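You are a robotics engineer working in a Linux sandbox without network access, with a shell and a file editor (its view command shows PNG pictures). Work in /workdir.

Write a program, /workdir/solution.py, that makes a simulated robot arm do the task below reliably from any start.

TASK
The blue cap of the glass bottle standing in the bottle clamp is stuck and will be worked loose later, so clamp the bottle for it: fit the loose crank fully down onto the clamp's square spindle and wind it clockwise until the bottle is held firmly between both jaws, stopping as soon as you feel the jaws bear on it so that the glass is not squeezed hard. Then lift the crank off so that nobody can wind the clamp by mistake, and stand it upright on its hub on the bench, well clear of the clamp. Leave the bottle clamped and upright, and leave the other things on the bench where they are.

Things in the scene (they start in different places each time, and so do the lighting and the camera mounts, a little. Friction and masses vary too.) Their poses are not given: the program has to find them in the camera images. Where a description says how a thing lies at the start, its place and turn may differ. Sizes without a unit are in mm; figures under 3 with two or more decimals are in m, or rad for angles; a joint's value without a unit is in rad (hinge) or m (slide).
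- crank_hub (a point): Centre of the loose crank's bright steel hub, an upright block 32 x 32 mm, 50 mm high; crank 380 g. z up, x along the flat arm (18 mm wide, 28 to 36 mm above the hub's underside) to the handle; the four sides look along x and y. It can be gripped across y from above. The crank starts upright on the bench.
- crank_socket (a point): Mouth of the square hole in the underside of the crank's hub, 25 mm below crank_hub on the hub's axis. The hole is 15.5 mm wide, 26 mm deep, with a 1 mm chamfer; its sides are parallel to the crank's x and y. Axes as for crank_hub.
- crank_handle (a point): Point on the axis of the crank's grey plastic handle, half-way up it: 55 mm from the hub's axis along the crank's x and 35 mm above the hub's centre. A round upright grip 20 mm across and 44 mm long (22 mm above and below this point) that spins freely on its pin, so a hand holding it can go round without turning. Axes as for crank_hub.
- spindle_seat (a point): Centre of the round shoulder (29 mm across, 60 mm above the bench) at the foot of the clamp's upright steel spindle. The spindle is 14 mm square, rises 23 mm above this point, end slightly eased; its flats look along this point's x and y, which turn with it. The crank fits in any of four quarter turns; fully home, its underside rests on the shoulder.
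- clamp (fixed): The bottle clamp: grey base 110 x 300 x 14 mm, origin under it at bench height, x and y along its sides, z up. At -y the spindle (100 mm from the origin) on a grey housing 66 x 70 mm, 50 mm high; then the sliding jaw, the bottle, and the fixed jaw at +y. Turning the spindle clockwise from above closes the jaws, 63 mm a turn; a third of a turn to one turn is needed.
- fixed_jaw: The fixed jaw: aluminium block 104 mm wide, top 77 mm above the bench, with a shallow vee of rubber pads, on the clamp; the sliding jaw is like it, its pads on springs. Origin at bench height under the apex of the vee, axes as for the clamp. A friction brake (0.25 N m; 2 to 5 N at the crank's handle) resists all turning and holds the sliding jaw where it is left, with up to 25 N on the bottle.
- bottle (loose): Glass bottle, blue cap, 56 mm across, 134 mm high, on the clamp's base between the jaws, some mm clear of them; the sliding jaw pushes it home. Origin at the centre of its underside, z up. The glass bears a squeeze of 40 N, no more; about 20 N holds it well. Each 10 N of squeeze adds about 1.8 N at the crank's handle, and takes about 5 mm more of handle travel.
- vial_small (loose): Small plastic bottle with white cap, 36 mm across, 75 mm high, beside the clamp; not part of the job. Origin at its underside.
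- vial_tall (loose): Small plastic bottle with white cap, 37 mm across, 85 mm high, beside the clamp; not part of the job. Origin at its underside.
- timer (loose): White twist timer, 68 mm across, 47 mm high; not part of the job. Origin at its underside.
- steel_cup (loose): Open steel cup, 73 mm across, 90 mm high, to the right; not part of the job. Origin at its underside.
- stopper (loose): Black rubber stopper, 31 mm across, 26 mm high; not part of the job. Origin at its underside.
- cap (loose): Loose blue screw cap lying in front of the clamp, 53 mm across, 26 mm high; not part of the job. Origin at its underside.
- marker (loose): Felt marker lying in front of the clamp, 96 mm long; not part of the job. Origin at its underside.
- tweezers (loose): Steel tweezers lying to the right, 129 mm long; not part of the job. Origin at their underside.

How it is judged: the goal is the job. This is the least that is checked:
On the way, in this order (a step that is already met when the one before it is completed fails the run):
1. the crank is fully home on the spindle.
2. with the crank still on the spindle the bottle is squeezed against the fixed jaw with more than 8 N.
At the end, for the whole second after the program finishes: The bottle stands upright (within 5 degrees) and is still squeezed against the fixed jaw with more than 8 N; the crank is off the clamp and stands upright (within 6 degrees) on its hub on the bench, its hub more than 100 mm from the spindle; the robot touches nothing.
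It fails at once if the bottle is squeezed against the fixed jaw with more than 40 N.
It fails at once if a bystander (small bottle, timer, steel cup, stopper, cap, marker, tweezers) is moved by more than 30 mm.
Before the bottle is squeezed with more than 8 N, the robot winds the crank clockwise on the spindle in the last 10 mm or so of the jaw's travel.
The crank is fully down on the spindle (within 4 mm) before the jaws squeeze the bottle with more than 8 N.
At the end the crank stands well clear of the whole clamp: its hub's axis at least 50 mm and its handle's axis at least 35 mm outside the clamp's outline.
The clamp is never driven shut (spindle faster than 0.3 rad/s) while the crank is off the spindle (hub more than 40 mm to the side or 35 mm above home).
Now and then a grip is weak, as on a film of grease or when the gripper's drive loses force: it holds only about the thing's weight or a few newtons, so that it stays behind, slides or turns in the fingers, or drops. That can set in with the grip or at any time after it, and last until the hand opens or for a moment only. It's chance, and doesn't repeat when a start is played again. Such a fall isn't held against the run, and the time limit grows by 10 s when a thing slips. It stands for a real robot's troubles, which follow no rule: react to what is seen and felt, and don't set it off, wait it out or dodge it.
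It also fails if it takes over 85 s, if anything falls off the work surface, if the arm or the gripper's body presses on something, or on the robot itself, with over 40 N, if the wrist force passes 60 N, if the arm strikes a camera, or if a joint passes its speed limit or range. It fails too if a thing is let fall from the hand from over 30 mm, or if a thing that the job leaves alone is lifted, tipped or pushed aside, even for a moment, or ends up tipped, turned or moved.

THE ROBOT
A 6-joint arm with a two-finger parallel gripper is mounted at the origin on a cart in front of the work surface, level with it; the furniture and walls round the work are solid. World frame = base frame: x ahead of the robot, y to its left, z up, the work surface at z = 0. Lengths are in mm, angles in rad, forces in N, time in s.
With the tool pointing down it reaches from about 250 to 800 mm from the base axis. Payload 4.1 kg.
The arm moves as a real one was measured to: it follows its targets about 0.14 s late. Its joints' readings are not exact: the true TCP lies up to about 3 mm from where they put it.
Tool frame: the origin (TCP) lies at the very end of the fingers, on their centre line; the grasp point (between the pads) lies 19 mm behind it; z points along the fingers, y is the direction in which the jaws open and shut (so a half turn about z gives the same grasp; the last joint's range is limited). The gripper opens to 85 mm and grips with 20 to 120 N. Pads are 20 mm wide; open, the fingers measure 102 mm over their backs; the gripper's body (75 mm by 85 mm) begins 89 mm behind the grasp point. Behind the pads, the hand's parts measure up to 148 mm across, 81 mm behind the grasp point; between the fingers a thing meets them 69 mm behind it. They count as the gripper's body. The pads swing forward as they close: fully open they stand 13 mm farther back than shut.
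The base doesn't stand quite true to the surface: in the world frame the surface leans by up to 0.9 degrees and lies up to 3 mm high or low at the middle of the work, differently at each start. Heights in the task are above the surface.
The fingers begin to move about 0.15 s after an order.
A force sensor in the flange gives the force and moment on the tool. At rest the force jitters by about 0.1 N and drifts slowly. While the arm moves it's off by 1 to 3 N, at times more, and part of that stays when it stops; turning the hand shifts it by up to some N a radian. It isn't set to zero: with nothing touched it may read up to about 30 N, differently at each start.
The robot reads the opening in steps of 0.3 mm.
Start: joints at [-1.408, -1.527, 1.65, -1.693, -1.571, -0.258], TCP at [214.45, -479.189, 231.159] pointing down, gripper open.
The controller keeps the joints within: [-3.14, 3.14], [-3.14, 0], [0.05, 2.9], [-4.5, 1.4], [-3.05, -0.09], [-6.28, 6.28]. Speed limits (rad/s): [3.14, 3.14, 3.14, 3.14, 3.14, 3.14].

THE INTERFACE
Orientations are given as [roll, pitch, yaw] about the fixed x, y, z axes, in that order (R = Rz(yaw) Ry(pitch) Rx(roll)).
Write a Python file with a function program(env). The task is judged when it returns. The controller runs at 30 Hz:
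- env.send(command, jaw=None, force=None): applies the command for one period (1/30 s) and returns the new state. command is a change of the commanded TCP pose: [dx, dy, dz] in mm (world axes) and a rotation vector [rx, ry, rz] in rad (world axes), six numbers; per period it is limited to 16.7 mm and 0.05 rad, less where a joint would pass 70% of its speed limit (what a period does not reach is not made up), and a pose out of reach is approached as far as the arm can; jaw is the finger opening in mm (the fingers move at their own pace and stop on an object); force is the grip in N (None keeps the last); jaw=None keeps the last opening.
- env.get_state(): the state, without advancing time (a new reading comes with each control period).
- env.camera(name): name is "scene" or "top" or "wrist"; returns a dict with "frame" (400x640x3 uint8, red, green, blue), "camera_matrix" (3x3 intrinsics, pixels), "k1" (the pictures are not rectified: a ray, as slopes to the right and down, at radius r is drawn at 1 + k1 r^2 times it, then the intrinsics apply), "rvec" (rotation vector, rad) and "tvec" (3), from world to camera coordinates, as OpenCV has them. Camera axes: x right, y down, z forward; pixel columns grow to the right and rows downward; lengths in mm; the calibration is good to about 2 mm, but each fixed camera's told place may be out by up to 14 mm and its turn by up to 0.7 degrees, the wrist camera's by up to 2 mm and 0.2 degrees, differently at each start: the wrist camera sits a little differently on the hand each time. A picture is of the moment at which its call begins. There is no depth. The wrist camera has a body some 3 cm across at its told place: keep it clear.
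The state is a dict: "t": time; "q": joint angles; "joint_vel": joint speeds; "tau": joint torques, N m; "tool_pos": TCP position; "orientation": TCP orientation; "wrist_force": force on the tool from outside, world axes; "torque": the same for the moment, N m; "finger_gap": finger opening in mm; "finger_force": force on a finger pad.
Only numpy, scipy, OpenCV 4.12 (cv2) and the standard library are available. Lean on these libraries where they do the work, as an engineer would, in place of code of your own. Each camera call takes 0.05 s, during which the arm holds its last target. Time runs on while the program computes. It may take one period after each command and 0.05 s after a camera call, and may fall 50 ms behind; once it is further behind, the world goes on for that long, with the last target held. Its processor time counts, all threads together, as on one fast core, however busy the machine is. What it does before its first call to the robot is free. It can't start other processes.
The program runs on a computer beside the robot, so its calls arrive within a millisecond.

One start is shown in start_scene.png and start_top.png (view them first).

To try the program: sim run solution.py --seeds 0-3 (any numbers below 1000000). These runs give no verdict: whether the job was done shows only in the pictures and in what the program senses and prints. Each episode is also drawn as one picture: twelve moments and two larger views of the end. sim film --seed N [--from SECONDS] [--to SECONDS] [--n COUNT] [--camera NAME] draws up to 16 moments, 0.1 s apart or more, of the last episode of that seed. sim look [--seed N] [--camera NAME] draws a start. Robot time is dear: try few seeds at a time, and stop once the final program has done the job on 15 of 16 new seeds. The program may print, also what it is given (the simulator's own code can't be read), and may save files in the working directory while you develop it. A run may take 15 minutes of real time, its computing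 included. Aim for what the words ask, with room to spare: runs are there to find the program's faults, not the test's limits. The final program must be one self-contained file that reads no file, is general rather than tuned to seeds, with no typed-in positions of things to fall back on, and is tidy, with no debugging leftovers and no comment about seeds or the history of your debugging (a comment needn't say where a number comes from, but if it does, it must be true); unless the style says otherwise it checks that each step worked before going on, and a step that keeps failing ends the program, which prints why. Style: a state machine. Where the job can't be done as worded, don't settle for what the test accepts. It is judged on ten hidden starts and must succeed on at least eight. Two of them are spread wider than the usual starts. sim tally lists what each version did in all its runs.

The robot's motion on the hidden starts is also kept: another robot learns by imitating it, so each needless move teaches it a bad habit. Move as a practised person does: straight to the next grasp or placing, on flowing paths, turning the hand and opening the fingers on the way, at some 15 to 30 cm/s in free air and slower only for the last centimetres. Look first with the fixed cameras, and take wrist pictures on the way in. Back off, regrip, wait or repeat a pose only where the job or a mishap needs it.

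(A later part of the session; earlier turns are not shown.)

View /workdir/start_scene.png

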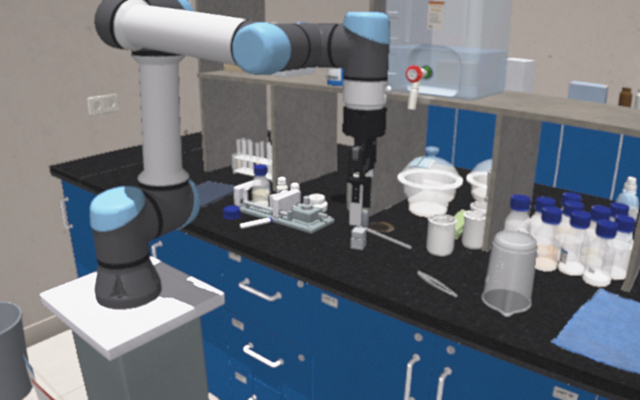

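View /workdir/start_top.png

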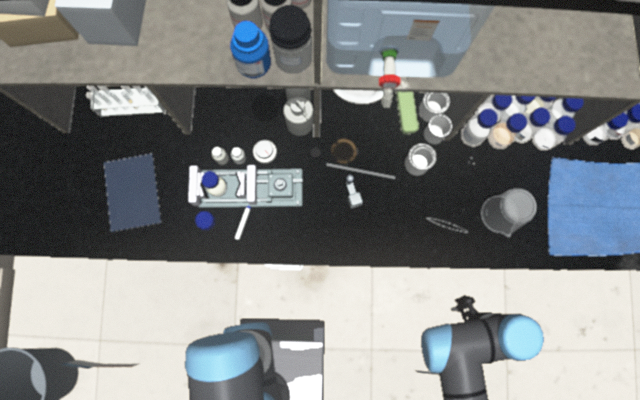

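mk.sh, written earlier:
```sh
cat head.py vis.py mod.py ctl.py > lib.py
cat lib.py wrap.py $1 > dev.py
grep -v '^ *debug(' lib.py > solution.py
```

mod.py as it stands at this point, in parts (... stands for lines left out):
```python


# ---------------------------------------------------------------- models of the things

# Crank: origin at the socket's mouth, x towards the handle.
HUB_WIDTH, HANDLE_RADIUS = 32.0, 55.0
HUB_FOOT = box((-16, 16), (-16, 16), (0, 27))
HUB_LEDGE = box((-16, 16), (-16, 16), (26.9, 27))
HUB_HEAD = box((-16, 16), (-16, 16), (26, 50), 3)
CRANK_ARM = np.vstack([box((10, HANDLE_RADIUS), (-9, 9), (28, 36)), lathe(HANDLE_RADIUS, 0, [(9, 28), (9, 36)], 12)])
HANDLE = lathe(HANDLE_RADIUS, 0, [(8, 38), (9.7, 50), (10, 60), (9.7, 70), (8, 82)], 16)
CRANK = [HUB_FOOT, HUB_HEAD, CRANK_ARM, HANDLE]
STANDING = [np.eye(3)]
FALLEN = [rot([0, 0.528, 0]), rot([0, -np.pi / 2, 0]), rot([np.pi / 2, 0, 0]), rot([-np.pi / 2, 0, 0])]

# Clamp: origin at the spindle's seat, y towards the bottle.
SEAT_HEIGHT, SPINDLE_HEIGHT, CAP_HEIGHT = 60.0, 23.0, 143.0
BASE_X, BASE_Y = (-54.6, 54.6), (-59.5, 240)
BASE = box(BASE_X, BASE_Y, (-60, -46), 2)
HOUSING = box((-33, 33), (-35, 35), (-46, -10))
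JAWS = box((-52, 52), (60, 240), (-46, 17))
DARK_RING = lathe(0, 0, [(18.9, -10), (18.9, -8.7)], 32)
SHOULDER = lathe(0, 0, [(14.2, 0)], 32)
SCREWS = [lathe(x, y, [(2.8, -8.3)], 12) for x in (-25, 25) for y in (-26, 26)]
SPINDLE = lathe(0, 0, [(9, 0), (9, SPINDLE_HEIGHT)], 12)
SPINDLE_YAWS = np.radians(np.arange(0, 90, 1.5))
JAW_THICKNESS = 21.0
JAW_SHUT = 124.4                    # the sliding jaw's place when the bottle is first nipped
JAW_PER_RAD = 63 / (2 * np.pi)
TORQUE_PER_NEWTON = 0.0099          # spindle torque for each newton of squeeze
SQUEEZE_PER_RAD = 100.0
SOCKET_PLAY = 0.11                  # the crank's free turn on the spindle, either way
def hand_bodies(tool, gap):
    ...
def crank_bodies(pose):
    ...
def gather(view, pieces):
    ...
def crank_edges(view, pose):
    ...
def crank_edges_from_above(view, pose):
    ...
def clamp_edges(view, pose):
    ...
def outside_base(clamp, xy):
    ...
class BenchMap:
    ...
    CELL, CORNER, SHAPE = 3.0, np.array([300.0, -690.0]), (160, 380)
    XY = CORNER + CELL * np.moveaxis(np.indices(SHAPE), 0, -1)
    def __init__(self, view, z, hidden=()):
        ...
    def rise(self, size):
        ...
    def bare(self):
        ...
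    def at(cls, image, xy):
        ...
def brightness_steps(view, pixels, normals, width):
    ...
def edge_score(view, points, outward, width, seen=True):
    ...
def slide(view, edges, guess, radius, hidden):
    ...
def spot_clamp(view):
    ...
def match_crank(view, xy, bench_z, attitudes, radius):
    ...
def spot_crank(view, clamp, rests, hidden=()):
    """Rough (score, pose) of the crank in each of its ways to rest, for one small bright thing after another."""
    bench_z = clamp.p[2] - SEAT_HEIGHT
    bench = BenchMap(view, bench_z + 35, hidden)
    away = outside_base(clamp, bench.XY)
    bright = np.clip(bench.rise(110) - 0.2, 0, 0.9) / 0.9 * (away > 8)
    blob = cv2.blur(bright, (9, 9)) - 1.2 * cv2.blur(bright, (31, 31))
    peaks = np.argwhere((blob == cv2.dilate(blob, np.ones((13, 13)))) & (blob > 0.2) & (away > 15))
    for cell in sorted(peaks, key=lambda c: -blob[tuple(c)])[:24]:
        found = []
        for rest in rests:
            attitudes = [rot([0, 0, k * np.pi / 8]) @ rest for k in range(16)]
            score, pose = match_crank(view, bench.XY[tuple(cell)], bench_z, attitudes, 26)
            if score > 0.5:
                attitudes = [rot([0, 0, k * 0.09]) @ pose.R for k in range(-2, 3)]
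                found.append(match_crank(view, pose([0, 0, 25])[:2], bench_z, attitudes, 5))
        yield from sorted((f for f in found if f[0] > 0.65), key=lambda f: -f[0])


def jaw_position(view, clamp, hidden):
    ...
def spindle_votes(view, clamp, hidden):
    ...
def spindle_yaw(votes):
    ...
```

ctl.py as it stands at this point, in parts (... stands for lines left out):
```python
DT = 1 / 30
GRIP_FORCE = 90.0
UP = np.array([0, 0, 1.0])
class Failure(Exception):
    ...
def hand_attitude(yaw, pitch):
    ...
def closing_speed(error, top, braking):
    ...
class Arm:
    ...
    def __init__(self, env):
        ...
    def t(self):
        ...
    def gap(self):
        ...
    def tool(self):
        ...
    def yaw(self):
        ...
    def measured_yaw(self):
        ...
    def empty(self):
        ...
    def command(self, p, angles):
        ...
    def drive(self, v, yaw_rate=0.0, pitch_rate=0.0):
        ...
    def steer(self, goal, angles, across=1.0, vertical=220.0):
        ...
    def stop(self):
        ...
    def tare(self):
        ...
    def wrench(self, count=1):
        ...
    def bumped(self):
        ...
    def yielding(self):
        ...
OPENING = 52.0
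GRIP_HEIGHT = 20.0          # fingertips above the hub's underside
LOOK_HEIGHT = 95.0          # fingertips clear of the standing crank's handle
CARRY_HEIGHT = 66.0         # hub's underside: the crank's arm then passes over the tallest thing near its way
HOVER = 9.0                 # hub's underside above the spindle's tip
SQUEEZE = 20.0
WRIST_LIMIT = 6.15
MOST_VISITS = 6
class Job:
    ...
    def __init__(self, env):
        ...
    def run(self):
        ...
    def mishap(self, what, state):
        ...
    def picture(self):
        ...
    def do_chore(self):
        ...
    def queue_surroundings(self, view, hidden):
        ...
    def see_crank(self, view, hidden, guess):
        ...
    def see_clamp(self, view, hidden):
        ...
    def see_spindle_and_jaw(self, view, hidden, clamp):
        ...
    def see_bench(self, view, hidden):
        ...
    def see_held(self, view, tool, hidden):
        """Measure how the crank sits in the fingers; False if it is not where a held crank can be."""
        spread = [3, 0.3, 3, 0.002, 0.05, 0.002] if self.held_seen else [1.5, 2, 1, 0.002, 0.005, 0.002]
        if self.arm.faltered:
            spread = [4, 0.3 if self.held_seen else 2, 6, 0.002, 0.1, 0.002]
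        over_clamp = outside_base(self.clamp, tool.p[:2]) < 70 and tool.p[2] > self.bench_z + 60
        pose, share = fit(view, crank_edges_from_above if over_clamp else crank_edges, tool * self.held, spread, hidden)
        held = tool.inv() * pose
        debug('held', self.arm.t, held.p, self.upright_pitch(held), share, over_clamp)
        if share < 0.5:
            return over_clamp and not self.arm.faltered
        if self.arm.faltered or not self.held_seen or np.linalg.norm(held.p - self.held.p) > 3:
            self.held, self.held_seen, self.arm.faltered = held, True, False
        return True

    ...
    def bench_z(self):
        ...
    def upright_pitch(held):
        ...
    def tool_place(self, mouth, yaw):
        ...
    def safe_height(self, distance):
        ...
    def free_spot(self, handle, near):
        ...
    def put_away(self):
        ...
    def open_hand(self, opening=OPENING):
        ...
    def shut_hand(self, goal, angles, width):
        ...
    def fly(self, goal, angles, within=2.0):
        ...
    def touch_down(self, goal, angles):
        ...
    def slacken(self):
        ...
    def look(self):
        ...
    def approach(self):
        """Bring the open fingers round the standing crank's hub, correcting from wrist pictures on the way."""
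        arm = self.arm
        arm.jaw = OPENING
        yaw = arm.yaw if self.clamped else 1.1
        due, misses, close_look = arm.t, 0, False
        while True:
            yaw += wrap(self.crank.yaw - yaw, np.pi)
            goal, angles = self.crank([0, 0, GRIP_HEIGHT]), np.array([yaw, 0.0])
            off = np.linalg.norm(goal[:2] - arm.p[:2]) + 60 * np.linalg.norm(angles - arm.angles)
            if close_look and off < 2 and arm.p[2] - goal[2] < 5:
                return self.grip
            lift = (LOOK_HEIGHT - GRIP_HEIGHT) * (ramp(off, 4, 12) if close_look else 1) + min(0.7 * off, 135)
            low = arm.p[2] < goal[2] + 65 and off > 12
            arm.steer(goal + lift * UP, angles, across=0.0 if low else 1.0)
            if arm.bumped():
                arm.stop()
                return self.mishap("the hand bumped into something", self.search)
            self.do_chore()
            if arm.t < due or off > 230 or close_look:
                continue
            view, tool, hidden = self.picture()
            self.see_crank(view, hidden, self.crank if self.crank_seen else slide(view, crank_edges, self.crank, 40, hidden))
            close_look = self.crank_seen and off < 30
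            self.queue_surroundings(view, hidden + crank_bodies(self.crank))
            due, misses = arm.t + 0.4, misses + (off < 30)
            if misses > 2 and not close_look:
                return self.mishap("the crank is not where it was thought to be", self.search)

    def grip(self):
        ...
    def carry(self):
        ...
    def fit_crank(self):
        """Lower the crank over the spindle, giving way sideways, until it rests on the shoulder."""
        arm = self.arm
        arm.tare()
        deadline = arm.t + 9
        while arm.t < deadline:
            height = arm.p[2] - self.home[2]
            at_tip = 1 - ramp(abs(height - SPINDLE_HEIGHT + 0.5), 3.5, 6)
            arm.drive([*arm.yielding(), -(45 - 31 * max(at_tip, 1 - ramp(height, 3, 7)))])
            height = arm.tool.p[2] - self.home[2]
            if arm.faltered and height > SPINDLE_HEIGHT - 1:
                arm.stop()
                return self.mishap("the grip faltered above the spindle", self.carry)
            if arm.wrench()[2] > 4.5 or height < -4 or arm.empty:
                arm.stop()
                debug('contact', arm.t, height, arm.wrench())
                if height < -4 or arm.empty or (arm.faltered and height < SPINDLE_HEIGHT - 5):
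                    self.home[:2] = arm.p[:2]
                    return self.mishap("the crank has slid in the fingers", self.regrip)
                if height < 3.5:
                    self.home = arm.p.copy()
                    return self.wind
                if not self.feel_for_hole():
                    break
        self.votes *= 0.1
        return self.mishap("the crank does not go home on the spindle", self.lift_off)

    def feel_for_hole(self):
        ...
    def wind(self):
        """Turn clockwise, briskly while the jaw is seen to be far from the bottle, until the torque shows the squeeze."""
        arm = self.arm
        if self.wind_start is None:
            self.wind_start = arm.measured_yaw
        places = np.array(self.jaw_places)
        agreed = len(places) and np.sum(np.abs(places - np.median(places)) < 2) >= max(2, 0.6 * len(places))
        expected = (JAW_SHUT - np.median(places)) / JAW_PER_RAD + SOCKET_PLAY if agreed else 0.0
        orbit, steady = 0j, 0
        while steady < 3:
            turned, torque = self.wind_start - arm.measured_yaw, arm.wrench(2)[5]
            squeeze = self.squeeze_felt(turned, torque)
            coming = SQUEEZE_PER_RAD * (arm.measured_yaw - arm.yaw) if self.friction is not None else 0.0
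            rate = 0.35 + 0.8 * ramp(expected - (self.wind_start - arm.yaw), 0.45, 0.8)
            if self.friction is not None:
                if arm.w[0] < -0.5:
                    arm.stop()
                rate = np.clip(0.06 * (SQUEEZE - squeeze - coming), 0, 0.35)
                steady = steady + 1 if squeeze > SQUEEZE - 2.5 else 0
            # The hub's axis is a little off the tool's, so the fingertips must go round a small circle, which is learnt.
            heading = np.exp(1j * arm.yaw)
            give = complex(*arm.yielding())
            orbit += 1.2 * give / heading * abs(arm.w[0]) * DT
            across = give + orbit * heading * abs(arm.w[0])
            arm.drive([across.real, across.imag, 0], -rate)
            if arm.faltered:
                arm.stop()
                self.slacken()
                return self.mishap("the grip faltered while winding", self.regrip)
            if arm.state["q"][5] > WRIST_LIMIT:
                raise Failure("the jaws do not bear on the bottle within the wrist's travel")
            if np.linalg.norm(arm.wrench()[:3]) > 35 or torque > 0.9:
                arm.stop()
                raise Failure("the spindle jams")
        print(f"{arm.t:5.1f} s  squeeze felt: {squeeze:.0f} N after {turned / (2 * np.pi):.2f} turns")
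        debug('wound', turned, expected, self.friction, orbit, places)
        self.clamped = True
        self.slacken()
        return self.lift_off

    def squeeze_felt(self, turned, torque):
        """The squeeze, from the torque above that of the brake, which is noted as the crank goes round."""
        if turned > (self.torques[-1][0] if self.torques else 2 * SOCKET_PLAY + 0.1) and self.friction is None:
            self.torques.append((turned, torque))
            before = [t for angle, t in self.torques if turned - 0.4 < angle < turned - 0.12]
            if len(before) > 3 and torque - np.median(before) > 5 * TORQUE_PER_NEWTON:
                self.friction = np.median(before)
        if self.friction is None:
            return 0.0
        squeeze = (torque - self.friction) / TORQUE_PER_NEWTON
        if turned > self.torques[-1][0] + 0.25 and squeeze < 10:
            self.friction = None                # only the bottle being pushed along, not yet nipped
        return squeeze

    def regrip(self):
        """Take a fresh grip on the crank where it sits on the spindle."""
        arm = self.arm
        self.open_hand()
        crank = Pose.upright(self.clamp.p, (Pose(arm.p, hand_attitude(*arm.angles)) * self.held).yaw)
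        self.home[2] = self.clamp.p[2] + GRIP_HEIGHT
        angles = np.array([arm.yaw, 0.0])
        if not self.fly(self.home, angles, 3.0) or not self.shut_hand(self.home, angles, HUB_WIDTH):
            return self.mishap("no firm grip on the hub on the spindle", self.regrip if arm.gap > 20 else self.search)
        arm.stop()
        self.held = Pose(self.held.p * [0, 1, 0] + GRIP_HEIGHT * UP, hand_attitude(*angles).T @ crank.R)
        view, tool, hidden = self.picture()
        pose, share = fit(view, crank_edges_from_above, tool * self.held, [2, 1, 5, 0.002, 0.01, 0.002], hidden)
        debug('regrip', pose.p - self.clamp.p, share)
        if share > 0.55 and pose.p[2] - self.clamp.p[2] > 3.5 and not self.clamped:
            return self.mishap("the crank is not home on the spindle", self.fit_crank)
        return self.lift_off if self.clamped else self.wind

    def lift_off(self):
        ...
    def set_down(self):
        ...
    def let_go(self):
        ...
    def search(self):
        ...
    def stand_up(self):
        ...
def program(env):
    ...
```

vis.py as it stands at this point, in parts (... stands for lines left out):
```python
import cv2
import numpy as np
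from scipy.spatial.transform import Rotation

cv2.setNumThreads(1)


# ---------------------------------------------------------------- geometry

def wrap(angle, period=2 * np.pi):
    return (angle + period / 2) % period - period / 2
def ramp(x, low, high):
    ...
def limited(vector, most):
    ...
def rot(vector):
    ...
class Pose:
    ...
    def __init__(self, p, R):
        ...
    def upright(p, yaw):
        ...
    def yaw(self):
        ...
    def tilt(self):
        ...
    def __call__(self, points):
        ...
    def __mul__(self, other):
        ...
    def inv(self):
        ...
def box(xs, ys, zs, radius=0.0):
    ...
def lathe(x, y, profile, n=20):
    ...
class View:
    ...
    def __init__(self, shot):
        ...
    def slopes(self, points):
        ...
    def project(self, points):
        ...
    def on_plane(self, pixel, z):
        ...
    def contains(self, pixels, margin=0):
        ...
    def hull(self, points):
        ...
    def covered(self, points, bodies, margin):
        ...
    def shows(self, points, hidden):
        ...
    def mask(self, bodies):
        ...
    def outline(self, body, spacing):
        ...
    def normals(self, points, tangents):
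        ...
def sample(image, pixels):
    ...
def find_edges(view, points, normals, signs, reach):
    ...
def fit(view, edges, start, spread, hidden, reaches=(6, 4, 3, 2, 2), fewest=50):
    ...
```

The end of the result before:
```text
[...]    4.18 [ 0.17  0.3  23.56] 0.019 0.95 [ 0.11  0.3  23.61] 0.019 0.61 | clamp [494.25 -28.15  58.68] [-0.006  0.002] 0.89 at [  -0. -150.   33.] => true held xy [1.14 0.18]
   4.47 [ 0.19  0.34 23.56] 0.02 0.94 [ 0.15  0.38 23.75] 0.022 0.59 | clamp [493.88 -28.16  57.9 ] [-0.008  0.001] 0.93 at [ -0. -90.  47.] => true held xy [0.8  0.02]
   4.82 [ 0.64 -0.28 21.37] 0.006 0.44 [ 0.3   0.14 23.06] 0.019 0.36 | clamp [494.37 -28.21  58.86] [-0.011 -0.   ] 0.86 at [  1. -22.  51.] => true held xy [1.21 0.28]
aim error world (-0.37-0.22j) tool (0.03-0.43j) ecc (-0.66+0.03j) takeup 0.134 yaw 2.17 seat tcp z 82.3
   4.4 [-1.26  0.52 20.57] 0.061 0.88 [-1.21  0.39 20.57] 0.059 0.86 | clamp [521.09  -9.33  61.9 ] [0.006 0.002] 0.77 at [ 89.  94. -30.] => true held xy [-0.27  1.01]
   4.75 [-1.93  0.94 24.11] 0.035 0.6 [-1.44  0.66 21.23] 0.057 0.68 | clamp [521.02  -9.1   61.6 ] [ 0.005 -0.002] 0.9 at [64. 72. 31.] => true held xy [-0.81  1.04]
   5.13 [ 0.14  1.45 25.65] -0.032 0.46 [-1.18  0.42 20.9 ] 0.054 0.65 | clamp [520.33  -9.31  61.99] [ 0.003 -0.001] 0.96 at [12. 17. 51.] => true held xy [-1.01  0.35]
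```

```bash
cd /workdir; cat > t7.py <<'E'
import pickle,sys,numpy as np
np.set_printoptions(suppress=True,linewidth=200)
log,pics=pickle.load(open(sys.argv[1],'rb')); t0,t1=map(float,sys.argv[2:4]); z=None
for c,j,s in log:
    if t0<s['t']<t1:
        x=np.r_[s['tool_pos'],s['orientation'][2],s['wrist_force'],s['torque']]
        if z is None: z=x
        d=x-z; print('%.2f'%s['t'],np.round(np.array(c[:3])*30,1),d[:3].round(2),d[3].round(3),d[4:7].round(1),d[7:].round(2),round(s['finger_gap'],1),round(s['finger_force']))
E
python3 t7.py d/run2_838.pkl 5.6 6.9; echo; python3 t7.py d/run4_17758.pkl 5.6 6.7
```

```text
5.63 [  0.   0. -14.] [0. 0. 0.] 0.0 [0. 0. 0.] [0. 0. 0.] 27.3 89
5.67 [  0.   0. -14.] [ 0.   -0.   -0.53] -0.0 [-0.4  0.3  0.6] [-0.01  0.    0.01] 27.3 89
5.70 [  0.   0. -14.] [ 0.01  0.   -1.02] 0.0 [-0.3  0.7  0.5] [ 0.    0.   -0.01] 27.3 89
5.73 [  0.   0. -14.] [ 0.01  0.   -1.51] 0.0 [-0.2  0.2  1. ] [-0.01  0.   -0.01] 27.3 89
5.77 [  0.   0. -14.] [ 0.04 -0.01 -1.96] -0.0 [-1.   0.6  5.5] [ 0.12  0.26 -0.  ] 27.3 90
5.80 [-6.1  2.3 46.4] [ 0.17 -0.04 -2.23] 0.0 [-1.7  0.7 10.2] [ 0.26  0.64 -0.  ] 27.3 90
5.83 [0.9 0.4 0.8] [ 0.27 -0.06 -2.31] 0.0 [-1.7  0.6 10.5] [0.25 0.7  0.01] 27.3 90
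5.87 [0.7 0.7 1.7] [ 0.24 -0.06 -2.23] 0.0 [-0.9  0.6  7.4] [ 0.1   0.39 -0.  ] 27.3 90
5.90 [0.6 0.9 1.2] [ 0.2  -0.05 -2.11] 0.0 [-0.9  0.5  5.7] [0.02 0.22 0.  ] 27.3 90
5.93 [0.4 1.1 0.4] [ 0.15 -0.03 -2.03] 0.0 [-0.2  0.4  4.5] [-0.03  0.13  0.  ] 27.3 90
5.97 [ 0.1  1.3 -0.2] [ 0.13 -0.01 -1.96] 0.001 [-0.1  0.3  3.9] [-0.08  0.08  0.01] 27.3 90
6.00 [-0.3  1.4 -0.5] [ 0.13  0.01 -1.91] 0.001 [-0.4 -0.1  3.3] [-0.13  0.02 -0.  ] 27.3 90
6.03 [-0.7  1.4 -0.7] [ 0.12  0.03 -1.89] 0.002 [-0.   0.1  3.2] [-0.14 -0.03  0.01] 27.3 90
6.07 [-1.1  1.3 -0.8] [ 0.1   0.07 -1.89] 0.003 [-0.2  0.1  2.9] [-0.12 -0.03 -0.  ] 27.3 90
6.10 [-1.4  1.1 -0.9] [ 0.07  0.13 -1.91] 0.003 [0.1 0.1 2.6] [-0.1  -0.04  0.  ] 27.3 90
6.13 [-1.8  0.8 -1. ] [ 0.04  0.18 -1.93] 0.003 [0.  0.5 2.4] [-0.07 -0.05  0.01] 27.3 90
6.17 [-2.   0.5 -1.1] [-0.01  0.24 -1.98] 0.003 [-0.1  1.   0.9] [ 0.11  0.   -0.  ] 27.3 89
6.20 [ 0.   0.  -1.4] [-0.15  0.35 -2.1 ] 0.002 [-0.3  0.4  0.4] [ 0.04  0.04 -0.01] 27.3 89
6.23 [ 0.   0.  -6.7] [-0.23  0.39 -2.19] 0.002 [-0.6  0.3  0.4] [-0.    0.01  0.  ] 27.3 89
6.27 [ 0.   0.  -6.8] [-0.28  0.4  -2.26] 0.001 [-0.2  0.6  0.4] [-0.  0. -0.] 27.3 89
6.30 [ 0.   0.  -6.8] [-0.29  0.42 -2.35] 0.0 [-0.1  0.1  0.7] [ 0.    0.01 -0.  ] 27.3 89
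6.33 [ 0.   0.  -6.7] [-0.31  0.43 -2.49] 0.0 [-0.2  0.3  0.2] [ 0.    0.01 -0.  ] 27.3 89
6.37 [ 0.   0.  -6.8] [-0.32  0.43 -2.66] -0.0 [-0.3  0.5  0.2] [-0.    0.01 -0.01] 27.3 89
6.40 [ 0.   0.  -6.9] [-0.33  0.43 -2.85] -0.0 [-0.1  0.6  0.2] [0.   0.01 0.  ] 27.3 89
6.43 [ 0.   0.  -6.9] [-0.33  0.44 -3.06] -0.001 [-0.2  0.2  0.5] [-0.  0. -0.] 27.3 89
6.47 [ 0.   0.  -6.8] [-0.34  0.44 -3.27] -0.001 [-0.2  0.5  0.5] [0.01 0.01 0.01] 27.3 89
6.50 [ 0.   0.  -6.8] [-0.34  0.43 -3.49] -0.001 [-0.4  0.7  0.5] [0.01 0.01 0.  ] 27.3 89
6.53 [ 0.   0.  -6.8] [-0.34  0.44 -3.72] -0.001 [-0.7  0.6  0.9] [ 0.01 -0.   -0.01] 27.3 89
6.57 [ 0.   0.  -6.7] [-0.34  0.44 -3.94] -0.001 [-0.4  0.8  0.9] [ 0.    0.01 -0.01] 27.3 89
6.60 [ 0.   0.  -6.6] [-0.35  0.44 -4.17] -0.001 [-0.3  0.7  1.1] [ 0.01 -0.01 -0.01] 27.3 89
6.63 [ 0.   0.  -6.6] [-0.34  0.44 -4.39] -0.001 [0.1 1.2 0.7] [ 0.   -0.    0.01] 27.3 89
6.67 [ 0.   0.  -6.6] [-0.35  0.44 -4.62] -0.001 [-0.   0.7  1. ] [-0.    0.01  0.01] 27.3 89
6.70 [ 0.   0.  -6.6] [-0.35  0.44 -4.84] -0.001 [-0.5  0.7  0.9] [-0.01 -0.   -0.01] 27.3 89
6.73 [  0.   0. -14.] [-0.35  0.44 -5.06] -0.001 [-0.2  0.7  0.6] [0.01 0.   0.  ] 27.3 89
6.77 [  0.    0.  -15.7] [-0.34  0.43 -5.3 ] -0.001 [-0.1  0.7  0.7] [ 0.   -0.    0.01] 27.3 89
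6.80 [  0.    0.  -22.2] [-0.33  0.43 -5.59] -0.001 [-0.6  0.1  0.5] [-0.01  0.01 -0.01] 27.3 89
6.83 [  0.    0.  -31.3] [-0.32  0.43 -5.98] -0.001 [-1.1  0.5  0.5] [-0.01  0.    0.01] 27.3 89
6.87 [  0.    0.  -44.3] [-0.31  0.43 -6.48] -0.001 [-0.6  0.4  0.3] [-0.01  0.01 -0.  ] 27.3 89

5.61 [  0.   0. -14.] [0. 0. 0.] 0.0 [0. 0. 0.] [0. 0. 0.] 27.6 89
5.64 [  0.   0. -14.] [ 0.   -0.   -0.48] 0.0 [0.1 0.3 0.3] [-0.01 -0.    0.01] 27.6 89
5.67 [  0.   0. -14.] [ 0.   -0.   -0.95] -0.0 [ 0.1 -0.3  0.1] [-0.   -0.   -0.01] 27.6 89
5.71 [  0.   0. -14.] [ 0.   -0.   -1.42] -0.0 [ 0.5 -0.5  0.5] [-0.01  0.   -0.  ] 27.6 89
5.74 [  0.   0. -14.] [ 0.    0.   -1.88] 0.0 [ 0.3 -0.3  0.4] [-0.    0.01 -0.01] 27.6 89
5.78 [  0.   0. -14.] [ 0.   -0.   -2.35] -0.0 [-0.1 -0.4  2.4] [ 0.04  0.08 -0.01] 27.6 90
5.81 [  0.    0.  -15.1] [ 0.11 -0.01 -2.66] 0.0 [-1.6  0.8  8. ] [ 0.26  0.57 -0.01] 27.6 90
5.84 [-3.8  2.1 49.7] [ 0.21 -0.05 -2.92] 0.0 [-1.3 -2.7  1.7] [-0.77  0.4   0.  ] 27.6 90
5.88 [ 0.8  0.2 -0.2] [-0.05 -0.13 -3.43] -0.0 [-1.4 -1.7 -0.1] [-0.4   0.46  0.  ] 27.6 89
5.91 [-0.3 -0.4 -6.6] [-0.21 -0.09 -3.55] -0.0 [-0.9 -0.8 -0.2] [-0.32  0.3  -0.01] 27.6 89
5.94 [-0.1 -0.1 -6.9] [-0.22 -0.06 -3.47] 0.0 [-1.4 -0.5  0. ] [-0.28  0.36 -0.  ] 27.6 89
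5.97 [-0.1 -0.  -6.9] [-0.22 -0.06 -3.41] 0.0 [-1.3 -0.8  0.1] [-0.29  0.38 -0.  ] 27.6 89
6.01 [-0.1 -0.  -6.9] [-0.22 -0.06 -3.43] 0.0 [-1.4 -0.7  0.7] [-0.29  0.4  -0.  ] 27.6 89
6.04 [-0.1 -0.1 -6.7] [-0.21 -0.06 -3.5 ] 0.0 [-1.  -0.5  0.4] [-0.3   0.42  0.  ] 27.6 89
6.08 [-0.1 -0.  -6.7] [-0.22 -0.07 -3.64] 0.0 [-1.3 -0.8  0.8] [-0.3   0.4  -0.01] 27.6 89
6.11 [-0.1 -0.  -6.7] [-0.22 -0.07 -3.82] 0.0 [-1.1 -0.6  0.3] [-0.31  0.38 -0.01] 27.6 89
6.14 [-0.1 -0.  -6.7] [-0.22 -0.07 -4.01] 0.0 [-1.3 -0.7  0.3] [-0.28  0.38 -0.  ] 27.6 89
6.17 [-0.1 -0.  -6.8] [-0.24 -0.06 -4.23] -0.0 [-1.  -0.6  0.6] [-0.28  0.36 -0.01] 27.6 89
6.21 [-0.1 -0.  -6.7] [-0.24 -0.06 -4.43] -0.0 [-1.  -0.9  0.3] [-0.28  0.37 -0.01] 27.6 89
6.24 [-0.  -0.  -6.7] [-0.24 -0.06 -4.66] -0.0 [-0.8 -1.   0.2] [-0.27  0.37  0.01] 27.6 89
6.28 [-0.  -0.  -6.8] [-0.25 -0.05 -4.88] -0.0 [-0.7 -1.3  0. ] [-0.26  0.36 -0.  ] 27.6 89
6.31 [-0.  -0.1 -6.8] [-0.25 -0.05 -5.09] -0.001 [-0.7 -1.1 -0.1] [-0.26  0.36  0.01] 27.6 89
6.34 [-0.  -0.1 -6.9] [-0.24 -0.05 -5.31] -0.001 [-0.6 -1.1  0.1] [-0.27  0.37  0.  ] 27.6 89
6.38 [-0.  -0.  -6.9] [-0.25 -0.06 -5.54] -0.001 [-0.7 -1.   0. ] [-0.26  0.36 -0.01] 27.6 89
6.41 [ -0.   -0.  -40.2] [-0.25 -0.06 -5.77] -0.0 [-0.9 -1.2 -0.1] [-0.26  0.36 -0.01] 27.6 89
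6.44 [ -0.   -0.1 -45. ] [-0.23 -0.07 -6.08] -0.0 [-1.1 -1.   0.8] [-0.29  0.41 -0.01] 27.6 89
6.47 [ -0.1  -0.1 -45. ] [-0.2  -0.09 -6.63] -0.0 [-1.4 -1.   0.6] [-0.31  0.44 -0.03] 27.6 89
6.51 [ -0.1  -0.1 -45. ] [-0.19 -0.11 -7.49] -0.0 [-1.6 -1.5  0.9] [-0.33  0.42 -0.01] 27.6 89
6.54 [ -0.2  -0.2 -45. ] [-0.18 -0.11 -8.58] -0.0 [-0.4 -1.2  0.7] [-0.3  0.4  0. ] 27.6 89
6.58 [ -0.1  -0.1 -45. ] [-0.2  -0.1  -9.84] -0.0 [-0.7 -1.1 -0.3] [-0.26  0.35 -0.01] 27.6 89
6.61 [ -0.  -0. -45.] [ -0.21  -0.09 -11.2 ] -0.0 [-1.2 -0.9 -0.5] [-0.25  0.33 -0.01] 27.6 89
6.64 [ -0.1  -0.1 -39.8] [ -0.22  -0.09 -12.62] -0.0 [-1.3 -0.6  0.1] [-0.23  0.29 -0.01] 27.6 89
6.67 [ -0.1  -0.  -29.5] [ -0.24  -0.07 -14.06] -0.0 [-0.8 -0.8 -0.4] [-0.2   0.26  0.  ] 27.6 89
```

```bash
cd /workdir; cat > t8.py <<'E'
import lib
from lib import *
import pickle,sys
from scipy.optimize import least_squares
def tool(s): return Pose(s['tool_pos'],Rotation.from_euler('xyz',s['orientation']).as_matrix())
def model(d):
    fw,fz,hw,hz,aw,az0,az1,hr,ht,rr=d
    return [box((-fw,fw),(-fw,fw),(0,fz)),box((-hw,hw),(-hw,hw),(26,hz),rr),np.vstack([box((10,55),(-aw,aw),(az0,az1)),lathe(55,0,[(aw,az0),(aw,az1)],12)]),lathe(55,0,[(hr*.8,38),(hr*.97,50),(hr,60),(hr*.97,70),(hr*.8,ht)],16)]
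d=np.array([16,27,16,50,9,28,36,10,82,3.])
items=[]
L={'d/run1_20289.pkl':([434.3,-298.5,1],.51),'d/run0_5362.pkl':([541.5,-397.6,0],3.14),'d/run4_17758.pkl':([527.5,-245,0],-2.215),'d/run2_838.pkl':([590,-227,-1],-2.467),'d/run3_4492.pkl':([490,-135,-1],2.14)}
for f,g in L.items():
    log,pics=pickle.load(open(f,'rb'))
    for n,s,c in pics[2:]:
        if s['finger_gap']<33: break
        v=View(c);H=hand_bodies(tool(s),52); p,sh=fit(v,crank_edges,Pose.upright(*g),[5,5,4,.01,.01,.1],H)
        if sh>.85: items.append((f,v,H,p))
log,pics=pickle.load(open('d/survey.pkl','rb'))
for i in (0,1,3,5,7,13,16):
    v=View(pics[i][2]);H=hand_bodies(tool(pics[i][1]),56); p,sh=fit(v,crank_edges,Pose.upright([434,-298,1],.51),[5,5,4,.01,.01,.1],H); items.append(('s',v,H,p))
print(len(items))
obs=[]
for f,v,H,P in items:
    parts=crank_bodies(P); o=[]
    for k,b in enumerate(parts):
        p,n,s=gather(v,[(b,1,1.5,[q for q in parts if q is not b])]); m=v.shows(p,H); 
        if m.sum()==0: o.append(np.zeros((0,2))); continue
        p,n,s=p[m],n[m],s[m]; off,w=find_edges(v,p,n,s,2); m=(w>.5)&(abs(off)<1.5)
        px=(v.project(p)+n*off[:,None])[m]
        o.append(cv2.undistortPoints(px[:,None],v.K,np.array([v.k1,0,0,0]))[:,0] if m.any() else np.zeros((0,2)))
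    obs.append(o)
def res(x):
    B=model(x[:10]); r=[]
    for i,((f,v,H,P),o) in enumerate(zip(items,obs)):
        y=x[10+6*i:16+6*i]; Q=Pose(P.p+y[:3],rot(y[3:]*.01)@P.R)
        for b,u in zip(B,o):
            a=v.slopes(v.hull(Q(b))); e=np.roll(a,-1,0)-a; n=np.c_[e[:,1],-e[:,0]]/np.linalg.norm(e,axis=1,keepdims=True)
            r.append((u@n.T-(a*n).sum(1)).max(1)*309)
        r.append(Q.R[:2,2]/.008*.3); r.append([(Q.p[2]-L.get(f,([0,0,2.5],))[0][2])/2*.3])
    return np.r_[np.concatenate(r),(x[:10]-d)*.3]
r=least_squares(res,np.r_[d,np.zeros(6*len(items))],loss='soft_l1',f_scale=.4,diff_step=None,max_nfev=8,x_scale=1.0)
print(r.x[:10].round(2),np.median(abs(res(np.r_[d,np.zeros(6*len(items))]))),np.median(abs(r.fun)))
for i,(f,v,H,P) in enumerate(items): print(f,P.p.round(1),(P.p+r.x[10+6*i:13+6*i]).round(1))
E
time python3 t8.py
```

```text
22
[16.05 28.47 15.89 50.28  8.85 35.35 30.4  10.13 82.08  3.89] 0.17751443778750584 0.1262239233319502
d/run1_20289.pkl [ 435.4 -296.4    0.9] [ 435.3 -296.3    1.6]
d/run1_20289.pkl [ 434.6 -297.8    0.6] [ 434.2 -297.8    0.8]
d/run1_20289.pkl [ 434.4 -298.5    1.3] [ 434.6 -298.4    2.4]
d/run0_5362.pkl [ 5.432e+02 -3.975e+02 -5.000e-01] [ 542.4 -397.5    2.5]
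d/run0_5362.pkl [ 5.421e+02 -3.977e+02  4.000e-01] [ 5.431e+02 -3.980e+02 -3.000e-01]
d/run0_5362.pkl [ 5.411e+02 -3.976e+02  4.000e-01] [ 541.1 -397.6    1.4]
d/run4_17758.pkl [ 526.9 -244.7    0.7] [ 526.5 -245.7    5.3]
d/run4_17758.pkl [ 5.275e+02 -2.450e+02 -5.000e-01] [ 528.1 -244.6   -0.6]
d/run4_17758.pkl [ 5.280e+02 -2.452e+02 -5.000e-01] [ 528.3 -245.7   -2.7]
d/run2_838.pkl [ 591.  -226.7   -1. ] [ 591.1 -226.7   -0.8]
d/run2_838.pkl [ 590.5 -226.9   -4. ] [ 591.6 -226.6   -4.1]
d/run2_838.pkl [ 589.6 -226.7    1.3] [ 589.5 -227.     1.5]
d/run3_4492.pkl [ 489.5 -134.5   -1. ] [ 489.8 -134.7   -0.5]
d/run3_4492.pkl [ 489.8 -135.4   -2.3] [ 489.6 -135.3   -1.1]
d/run3_4492.pkl [ 490.5 -135.    -1.7] [ 4.903e+02 -1.347e+02 -2.000e-01]
s [ 436.2 -295.6    1.4] [ 436.  -295.6    2.1]
s [ 4.351e+02 -2.969e+02 -4.000e-01] [ 435.  -296.9    1.8]
s [ 4.344e+02 -2.984e+02  4.000e-01] [ 434.7 -298.2    1.7]
s [ 434.3 -298.4    1.5] [ 434.6 -298.2    2.9]
s [ 434.1 -298.3    1.3] [ 434.6 -297.8    3.5]
s [ 431.8 -297.    -0.9] [ 433.3 -295.     2.1]
s [ 4.375e+02 -2.979e+02 -1.000e-01] [ 437.8 -296.1    2.5]

real	0m16.817s
user	0m19.850s
sys	0m0.567s
```

```bash
cd /workdir; cat > t9.py <<'E'
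import lib
from lib import *
import pickle
def tool(s): return Pose(s['tool_pos'],Rotation.from_euler('xyz',s['orientation']).as_matrix())
D=(('d/run1_20289.pkl',0,(.25,.4,19.8)),('d/run3_4492.pkl',0,(-1,.35,20.5)),('d/run4_17758.pkl',1,(-.2,.25,22.9)),('d/run2_838.pkl',1,(1.1,.2,22.8)),('d/run0_5362.pkl',1,(1.5,-1,23.7)))
I=[]
for f,flip,tr in D:
    log,pics=pickle.load(open(f,'rb')); ps=[p for p in pics if p[1]['finger_gap']<33 and p[1]['t']<6.7]
    ps=[ps[3],ps[-1]] if 'run0' in f else [ps[0],ps[-1]]
    I+=[(View(c),tool(s),flip,np.array(tr)) for n,s,c in ps]
for fz,rr,ar in ((27,3,0),(28,3.8,0),(28,3.8,1.5),(28,3.8,2.5),(28,3,2),(28,4.5,2)):
    lib.HUB_LEDGE=box((-16,16),(-16,16),(fz-.1,fz))
    lib.CRANK[:3]=[box((-16,16),(-16,16),(0,fz)),box((-16,16),(-16,16),(24,50),rr),np.vstack([box((10,55),(-9,9),(28,36),ar),lathe(55,0,[(8.5,29),(8.5,35)],12)])]
    print(fz,rr,ar)
    for e in (crank_edges,crank_edges_from_above):
      o=[]
      for v,T,flip,tr in I:
        g=T*Pose([0,0,21],rot([np.pi,0,0])@rot([0,0,np.pi*flip])); p,sh=fit(v,e,g,[3,2,3,.002,.05,.002],hand_bodies(T,32)); h=T.inv()*p
        o.append('%5.1f%5.1f%5.1f%6.3f %.1f'%(*(h.p-tr),cv2.Rodrigues(g.R.T@p.R)[0][1,0],sh))
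      print('   bench',' | '.join(o[::2])); 
      if e is crank_edges_from_above: print('   clamp',' | '.join(o[1::2]))
E
python3 t9.py
```

```text
27 3 0
   bench   0.7  0.1 -0.8-0.016 0.8 |  -0.3  0.2  0.1 0.061 0.8 |  -1.3  0.2  1.0 0.015 0.9 |  -0.9  0.1  0.7 0.020 0.9 |  -0.3 -0.0  0.8 0.035 0.9
   bench   0.8  0.0 -0.9-0.018 0.8 |  -0.3  0.1  0.2 0.060 0.8 |  -1.4  0.2  1.2 0.013 0.9 |  -0.9  0.1  0.5 0.020 0.7 |  -0.3 -0.0  0.8 0.040 0.8
   clamp   1.0 -0.0 -0.8-0.023 0.7 |  -0.2  0.1  0.5 0.054 0.7 |  -1.4  0.1  0.9 0.009 0.9 |  -0.7 -0.2 -0.1 0.014 0.4 |  -0.4  0.1  1.7 0.045 0.8
28 3.8 0
   bench   0.3  0.1 -1.2-0.010 0.9 |  -0.1 -0.0 -0.9 0.058 0.9 |  -1.2  0.1  0.4 0.020 1.0 |  -0.8  0.1  0.4 0.028 0.9 |  -0.1 -0.1 -0.0 0.040 0.9
   bench   0.5 -0.0 -1.4-0.013 0.8 |   0.1 -0.2 -1.0 0.056 0.9 |  -1.1  0.1  0.2 0.020 0.9 |  -0.8  0.1  0.2 0.026 0.7 |  -0.1 -0.0  0.1 0.042 0.8
   clamp   0.8 -0.0 -1.4-0.019 0.7 |   0.4 -0.3 -1.2 0.051 0.7 |  -1.3  0.1  0.3 0.015 0.8 |  -0.6 -0.1 -0.6 0.023 0.4 |  -0.2  0.0  0.7 0.047 0.8
28 3.8 1.5
   bench   0.4 -0.0 -1.4-0.012 1.0 |  -0.1 -0.1 -0.8 0.058 0.9 |  -1.2  0.3 -0.0 0.014 0.9 |  -0.7  0.2 -0.4 0.020 0.9 |  -0.0  0.0 -0.2 0.038 0.9
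   bench   0.6 -0.1 -1.5-0.015 0.9 |   0.1 -0.2 -1.0 0.056 0.9 |  -1.1  0.3 -0.1 0.016 0.9 |  -0.7  0.2 -0.4 0.020 0.7 |  -0.0  0.0 -0.2 0.040 0.8
   clamp   0.9 -0.1 -1.5-0.020 0.8 |   0.2 -0.2 -1.0 0.053 0.7 |  -1.1  0.3  0.0 0.016 0.8 |  -0.7  0.2 -0.1 0.023 0.4 |  -0.1  0.1  0.3 0.044 0.8
28 3.8 2.5
   bench   0.6 -0.1 -1.5-0.014 0.9 |  -0.1 -0.1 -0.7 0.058 0.9 |  -1.1  0.3 -0.4 0.011 0.9 |  -0.6  0.2 -1.0 0.014 0.9 |   0.0  0.0 -0.7 0.034 0.9
   bench   0.6 -0.1 -1.5-0.015 0.9 |   0.0 -0.1 -0.8 0.057 0.9 |  -1.1  0.3 -0.4 0.013 0.9 |  -0.6  0.1 -1.1 0.013 0.7 |   0.0  0.1 -0.4 0.038 0.8
   clamp   0.9 -0.1 -1.5-0.020 0.8 |   0.2 -0.1 -0.9 0.054 0.7 |  -1.1  0.3 -0.2 0.012 0.8 |  -0.6  0.2 -0.7 0.018 0.4 |  -0.1  0.1  0.1 0.041 0.8
28 3 2
   bench   0.9 -0.1 -1.0-0.019 0.9 |  -0.2  0.0 -0.1 0.060 0.9 |  -1.2  0.3  0.1 0.008 0.9 |  -0.7  0.2 -0.4 0.011 0.9 |  -0.1  0.0  0.0 0.030 0.9
   bench   0.9 -0.1 -1.0-0.019 0.8 |  -0.2  0.0  0.1 0.058 0.9 |  -1.3  0.3  0.2 0.004 0.9 |  -0.7  0.2 -0.4 0.010 0.7 |  -0.1  0.0 -0.1 0.032 0.8
   clamp   1.1 -0.1 -0.9-0.024 0.7 |  -0.4  0.3  0.8 0.056 0.7 |  -1.3  0.3  0.2 0.004 0.9 |  -0.6  0.1 -0.6 0.010 0.4 |  -0.2  0.2  0.7 0.037 0.8
28 4.5 2
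   bench   0.2 -0.1 -1.9-0.009 1.0 |   0.0 -0.2 -1.4 0.057 0.9 |  -1.0  0.3 -0.6 0.022 0.9 |  -0.5  0.2 -1.1 0.025 1.0 |   0.1  0.0 -0.8 0.043 0.9
   bench   0.4 -0.2 -2.0-0.011 0.9 |   0.2 -0.3 -1.7 0.054 0.9 |  -0.9  0.3 -0.6 0.020 0.9 |  -0.5  0.1 -1.3 0.024 0.7 |   0.1 -0.0 -0.8 0.043 0.8
   clamp   0.7 -0.2 -2.1-0.017 0.8 |   0.4 -0.3 -2.0 0.053 0.8 |  -1.1  0.3 -0.4 0.018 0.9 |  -0.5  0.1 -1.1 0.025 0.4 |   0.0  0.0 -0.5 0.046 0.8
```

```bash
cd /workdir; python3 - <<'E'
s=open('mod.py').read()
s=s.replace("(0, 27))","(0, 28))").replace("(26.9, 27)","(27.9, 28)").replace("(26, 50), 3)","(24, 50), 3.5)")
s=s.replace("np.vstack([box((10, HANDLE_RADIUS), (-9, 9), (28, 36)), lathe(HANDLE_RADIUS, 0, [(9, 28), (9, 36)], 12)])","np.vstack([box((10, 57), (-9, 9), (28, 36), 1.5), lathe(HANDLE_RADIUS, 0, [(8.7, 29), (8.7, 35)], 12)])")
s=s.replace("key=lambda c: -blob[tuple(c)])[:24]","key=lambda c: -blob[tuple(c)] * min(away[tuple(c)], 80))[:24]")
open('mod.py','w').write(s)
s=open('ctl.py').read()
s=s.replace("else [1.5, 2, 1, 0.002, 0.005, 0.002]","else [2, 2, 3, 0.002, 0.004, 0.002]")
s=s.replace("if arm.t < due or off > 230 or close_look:","if arm.t < due - 0.25 * (off < 45 and not misses) or off > 230 or close_look:").replace("self.crank_seen and off < 30","self.crank_seen and off < 45").replace("misses + (off < 30)","misses + (off < 45)")
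s=s.replace("-(45 - 31 * max(at_tip, 1 - ramp(height, 3, 7)))","-(45 - 33 * max(at_tip, 1 - ramp(height, 3, 7)))").replace("abs(height - SPINDLE_HEIGHT + 0.5), 3.5, 6)","abs(height - SPINDLE_HEIGHT + 2), 3, 5.5)")
s=s.replace("np.sum(np.abs(places - np.median(places)) < 2) >= max(2, 0.6 * len(places))","np.mean(np.abs(places - np.median(places)) < 2) > 0.6")
a=s.index('    def squeeze_felt'); b=s.index('    def regrip')
s=s[:a]+'''    def squeeze_felt(self, turned, torque):
        """The squeeze, from the torque above the line that the brake and the sensor's drift have followed so far."""
        if self.friction is None and turned > (self.torques[-1][0] if self.torques else 2 * SOCKET_PLAY + 0.1):
            self.torques.append((turned, torque))
            before = np.array([past for past in self.torques if turned - 0.6 < past[0] < turned - 0.12])
            if len(before) > 7:
                middle, level = before.mean(0)
                slope = np.clip(theilslopes(before[:, 1], before[:, 0])[0], -0.15, 0.15)
                line = np.poly1d([slope, level - slope * middle])
                if torque - line(turned) > 5 * TORQUE_PER_NEWTON:
                    self.friction = line
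        if self.friction is None:
            return 0.0
        squeeze = (torque - self.friction(turned)) / TORQUE_PER_NEWTON
        if squeeze < min(12, 0.5 * SQUEEZE_PER_RAD * (turned - self.torques[-1][0])):
            self.friction = None                # only the bottle being pushed along, not yet nipped
        return squeeze

'''+s[b:]
s=s.replace("debug('wound', turned, expected, self.friction, orbit, places)","debug('wound', turned, expected, self.torques[-1][0], self.friction.c, places)")
open('ctl.py','w').write(s)
s=open('vis.py').read()
s=s.replace("import Rotation\n","import Rotation\nfrom scipy.stats import theilslopes\n")
open('vis.py','w').write(s)
E
sh mk.sh; sim run dev.py --seeds 5-10 | tee o.txt | grep -v '# *\(crank\|spindle\)'
```

```text
seed 5: ran (15.32 s, 0.34 s of it while the program computed)
  peaks (forces smoothed over 0.04 s; joint_speed as a share of its limit): {'wrist_N': 25.88, 'joint_speed': 0.36}
  printed:
      0.0 s  look
      0.0 s  approach
          # clamp 2.233 [585.259, -7.838, 60.043] -0.11 0.845
      2.9 s  grip
      3.3 s  carry
          # held 3.567 [-0.886, 0.182, 20.797] 0.0 0.896 False
          # clamp 3.65 [584.37, -7.814, 60.341] -0.108 0.871
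          # held 3.85 [-0.973, 0.215, 21.061] 0.0 0.896 False
          # clamp 3.933 [584.388, -7.754, 60.285] -0.111 0.953
          # held 4.1 [-1.028, 0.236, 21.153] 0.0 0.743 True
          # clamp 4.183 [584.15, -7.712, 60.245] -0.111 0.981
          # held 4.483 [-0.948, 0.208, 21.07] 0.0 0.716 True
          # clamp 4.567 [583.566, -7.522, 60.393] -0.111 0.984
      4.9 s  fit_crank
          # contact 6.367 1.289 [-1.001, 0.31, 11.226, 0.085, 0.482, -0.011]
      6.4 s  wind
     10.2 s  squeeze felt: 18 N after 0.49 turns
          # wound 3.095 5.062 2.767 [-0.099, -0.812] [74.5, 75.0]
     10.6 s  lift_off
     11.0 s  set_down
          # spot [576.0, -174.0, 0.393]
          # held 11.633 [-0.782, 0.229, 21.441] 0.0 0.773 True
          # down [-0.212, 0.088, -0.346]
     12.9 s  let_go
    done: the bottle is clamped and the crank stands clear of the clamp
    log d/run5_2817.pkl
seed 6: ran (16.85 s, 0.25 s of it while the program computed)
  peaks (forces smoothed over 0.04 s; joint_speed as a share of its limit): {'wrist_N': 13.0, 'joint_speed': 0.44}
  printed:
      0.0 s  look
      0.0 s  approach
      3.0 s  grip
      3.3 s  carry
          # held 3.6 [0.535, 0.849, 19.182] 0.0 0.964 False
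          # held 4.917 [0.7, 0.792, 19.04] 0.0 0.971 False
          # held 5.2 [0.519, 0.824, 19.206] 0.0 0.964 False
          # held 5.483 [0.445, 0.827, 19.527] 0.0 0.789 True
          # clamp 5.567 [589.395, 47.246, 64.811] -0.065 0.881
          # held 5.867 [1.292, 0.714, 19.078] 0.0 0.675 True
          # clamp 5.95 [588.93, 47.179, 64.764] -0.065 0.983
      6.3 s  fit_crank
          # contact 7.85 0.462 [-1.634, 0.324, 11.187, 0.08, 0.633, 0.009]
      7.8 s  wind
     12.0 s  squeeze felt: 19 N after 0.44 turns
          # wound 2.794 2.693 2.591 [0.15, -0.546] [98.5]
     12.3 s  lift_off
     12.7 s  set_down
          # spot [579.0, -102.0, 4.764]
          # held 13.283 [0.72, 0.765, 19.107] 0.0 0.879 True
          # down [-0.255, 0.118, 0.367]
     14.5 s  let_go
    done: the bottle is clamped and the crank stands clear of the clamp
    log d/run6_1690.pkl
seed 7: ran (18.12 s, 0.3 s of it while the program computed)
  peaks (forces smoothed over 0.04 s; joint_speed as a share of its limit): {'wrist_N': 28.81, 'joint_speed': 0.44}
  printed:
      0.0 s  look
      0.0 s  approach
          # clamp 1.225 [525.561, -27.262, 59.718] -0.138 0.925
          # clamp 1.642 [524.301, -28.584, 59.707] -0.135 0.915
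      3.0 s  grip
      3.4 s  carry
          # held 3.642 [-0.396, -0.115, 21.764] 0.0 0.948 False
          # held 4.125 [-0.552, 0.047, 22.514] 0.0 0.949 False
          # held 4.408 [-0.551, 0.048, 22.554] 0.0 0.949 False
          # clamp 4.492 [524.914, -31.49, 61.924] -0.139 0.953
          # held 4.658 [-0.556, 0.085, 22.738] 0.0 0.853 True
          # clamp 4.742 [524.057, -31.899, 63.533] -0.139 0.925
          # held 5.042 [-0.565, 0.034, 22.81] 0.0 0.642 True
          # clamp 5.125 [523.583, -31.862, 63.589] -0.138 0.994
      5.5 s  fit_crank
          # contact 6.992 0.478 [-2.683, -0.162, 13.119, 0.174, 0.852, -0.004]
      7.0 s  wind
     13.1 s  squeeze felt: 19 N after 0.75 turns
          # wound 4.704 4.438 4.586 [0.15, -0.38] [81.0]
     13.4 s  lift_off
     13.8 s  set_down
          # spot [501.0, -180.0, 3.589]
          # held 14.358 [-0.689, 0.108, 23.021] 0.0 0.936 True
          # down [-0.078, 0.038, -1.258]
     15.7 s  let_go
    done: the bottle is clamped and the crank stands clear of the clamp
    log d/run7_929.pkl
seed 8: ran (18.88 s, 0.28 s of it while the program computed)
  peaks (forces smoothed over 0.04 s; joint_speed as a share of its limit): {'wrist_N': 21.7, 'joint_speed': 0.43}
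  printed:
      0.0 s  look
      0.0 s  approach
      2.5 s  grip
      2.9 s  carry
          # held 3.167 [-0.183, -0.256, 24.516] 0.032 0.95 False
          # held 4.15 [-0.218, -0.224, 24.621] 0.032 0.951 False
          # held 4.433 [-0.19, -0.228, 24.599] 0.033 0.951 False
          # clamp 4.517 [553.975, 57.804, 60.558] 0.14 0.862
          # held 4.75 [-0.132, -0.302, 24.114] 0.03 0.881 True
          # clamp 4.833 [553.394, 57.237, 60.892] 0.142 0.942
          # held 5.1 [-0.205, -0.252, 24.367] 0.031 0.764 True
          # clamp 5.183 [553.265, 56.734, 60.567] 0.145 0.989
      5.8 s  fit_crank
          # contact 6.417 20.139 [-1.811, 0.819, 10.27, -0.043, 0.636, -0.028]
          # contact 8.917 -0.757 [-2.266, 0.086, 15.212, -0.537, 0.983, -0.033]
      8.9 s  wind
     13.8 s  squeeze felt: 18 N after 0.53 turns
          # wound 3.316 3.017 3.155 [0.105, -0.129] [95.0, 95.5]
     14.2 s  lift_off
     14.6 s  set_down
          # spot [432.0, -60.0, 0.567]
          # held 15.283 [-0.116, -0.156, 24.534] 0.027 0.945 True
          # down [-0.187, 0.066, -0.148]
     16.5 s  let_go
    done: the bottle is clamped and the crank stands clear of the clamp
    log d/run8_10309.pkl
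seed 9: ran (16.87 s)
  peaks (forces smoothed over 0.04 s; joint_speed as a share of its limit): {'wrist_N': 19.12, 'joint_speed': 0.41}
  printed:
      0.0 s  look
      0.0 s  approach
      2.5 s  grip
      2.9 s  carry
          # held 3.183 [0.073, 0.776, 18.636] 0.0 0.864 False
          # held 3.9 [-0.228, 0.845, 18.817] 0.0 0.906 False
          # held 4.183 [-0.211, 0.837, 18.753] 0.0 0.878 False
          # clamp 4.267 [583.072, -14.491, 59.968] 0.137 0.912
          # held 4.433 [-0.124, 0.774, 18.929] 0.0 0.758 True
          # clamp 4.517 [582.672, -14.646, 59.932] 0.137 0.88
          # held 4.783 [0.149, 0.718, 18.607] 0.0 0.713 True
          # clamp 4.867 [582.301, -15.021, 59.536] 0.133 0.959
      5.3 s  fit_crank
          # contact 6.8 0.55 [-5.85, 0.444, 15.162, 0.046, 1.795, -0.005]
      6.8 s  wind
     12.1 s  squeeze felt: 20 N after 0.59 turns
          # wound 3.676 3.391 3.543 [-0.15, 0.602] [91.5]
     12.4 s  lift_off
     12.8 s  set_down
          # spot [582.0, -168.0, -0.464]
          # held 13.4 [0.106, 0.734, 18.338] 0.0 0.816 True
          # down [-0.097, 0.144, 1.569]
     14.6 s  let_go
    done: the bottle is clamped and the crank stands clear of the clamp
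    log d/run9_9242.pkl
seed 10: ran (25.75 s, 0.07 s of it while the program computed)
  peaks (forces smoothed over 0.04 s; joint_speed as a share of its limit): {'wrist_N': 23.51, 'joint_speed': 0.52}
  printed:
      0.0 s  look
      0.0 s  approach
          # clamp 1.017 [542.426, -125.176, 58.279] 0.032 0.935
          # clamp 1.433 [540.482, -126.719, 59.714] 0.038 0.956
          # clamp 1.817 [539.555, -127.608, 61.097] 0.037 0.965
      2.5 s  grip
      2.9 s  carry
          # held 3.15 [-0.829, -0.965, 22.45] 0.0 0.925 False
          # clamp 3.233 [538.565, -127.458, 61.142] 0.036 0.83
          # held 3.5 [-1.02, -1.035, 22.71] 0.0 0.949 False
          # clamp 3.583 [538.584, -128.386, 61.555] 0.038 0.943
          # held 3.783 [-1.025, -1.028, 22.86] 0.0 0.817 True
          # clamp 3.867 [538.487, -129.354, 61.962] 0.037 0.988
          # held 4.133 [-1.035, -1.014, 22.738] 0.0 0.682 True
          # clamp 4.217 [538.356, -130.15, 61.828] 0.036 0.948
      4.7 s  fit_crank
          # contact 5.383 20.349 [-1.492, 1.701, 12.367, 0.321, 0.475, 0.033]
     10.4 s  the crank does not go home on the spindle
     10.4 s  lift_off
     10.6 s  set_down
          # spot [432.0, -327.0, 1.828]
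          # held 11.417 [-1.037, -1.044, 22.976] 0.0 0.924 False
          # down [-0.077, 0.046, -0.344]
     12.7 s  let_go
     13.0 s  approach
     13.1 s  grip
     13.5 s  carry
          # held 13.767 [0.499, -1.209, 20.751] 0.0 0.938 False
          # held 14.05 [0.431, -1.161, 21.12] 0.0 0.951 False
          # clamp 14.133 [542.373, -131.684, 61.076] 0.036 0.93
          # held 14.333 [0.449, -1.156, 21.04] 0.0 0.951 False
          # clamp 14.417 [541.769, -131.961, 61.235] 0.033 0.952
          # held 14.583 [0.342, -1.081, 21.53] 0.0 0.858 True
          # clamp 14.667 [541.29, -131.982, 61.303] 0.035 0.937
          # held 14.967 [0.23, -1.065, 21.776] 0.0 0.708 True
          # clamp 15.05 [539.991, -131.821, 61.588] 0.036 0.969
     15.4 s  fit_crank
          # contact 16.883 0.859 [-1.382, 0.684, 11.867, 0.175, 0.663, -0.013]
     16.9 s  wind
     20.8 s  squeeze felt: 18 N after 0.50 turns
          # wound 3.165 4.289 2.845 [-0.11, -0.879] [82.5, 82.0, 82.0, 82.5, 83.0, 82.5, 83.0]
     21.1 s  lift_off
     21.5 s  set_down
          # spot [429.0, -282.0, 1.588]
          # held 22.25 [0.452, -1.072, 21.127] 0.0 0.812 True
          # down [-0.121, 0.066, 1.074]
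     23.4 s  let_go
    done: the bottle is clamped and the crank stands clear of the clamp
    log d/run10_12262.pkl
seed 5 drawn, picture: /workdir/pics/film_17_5.png
seed 6 drawn, picture: /workdir/pics/film_17_6.png
seed 7 drawn, picture: /workdir/pics/film_17_7.png
seed 8 drawn, picture: /workdir/pics/film_17_8.png
seed 9 drawn, picture: /workdir/pics/film_17_9.png
seed 10 drawn, picture: /workdir/pics/film_17_10.png
6 run
```

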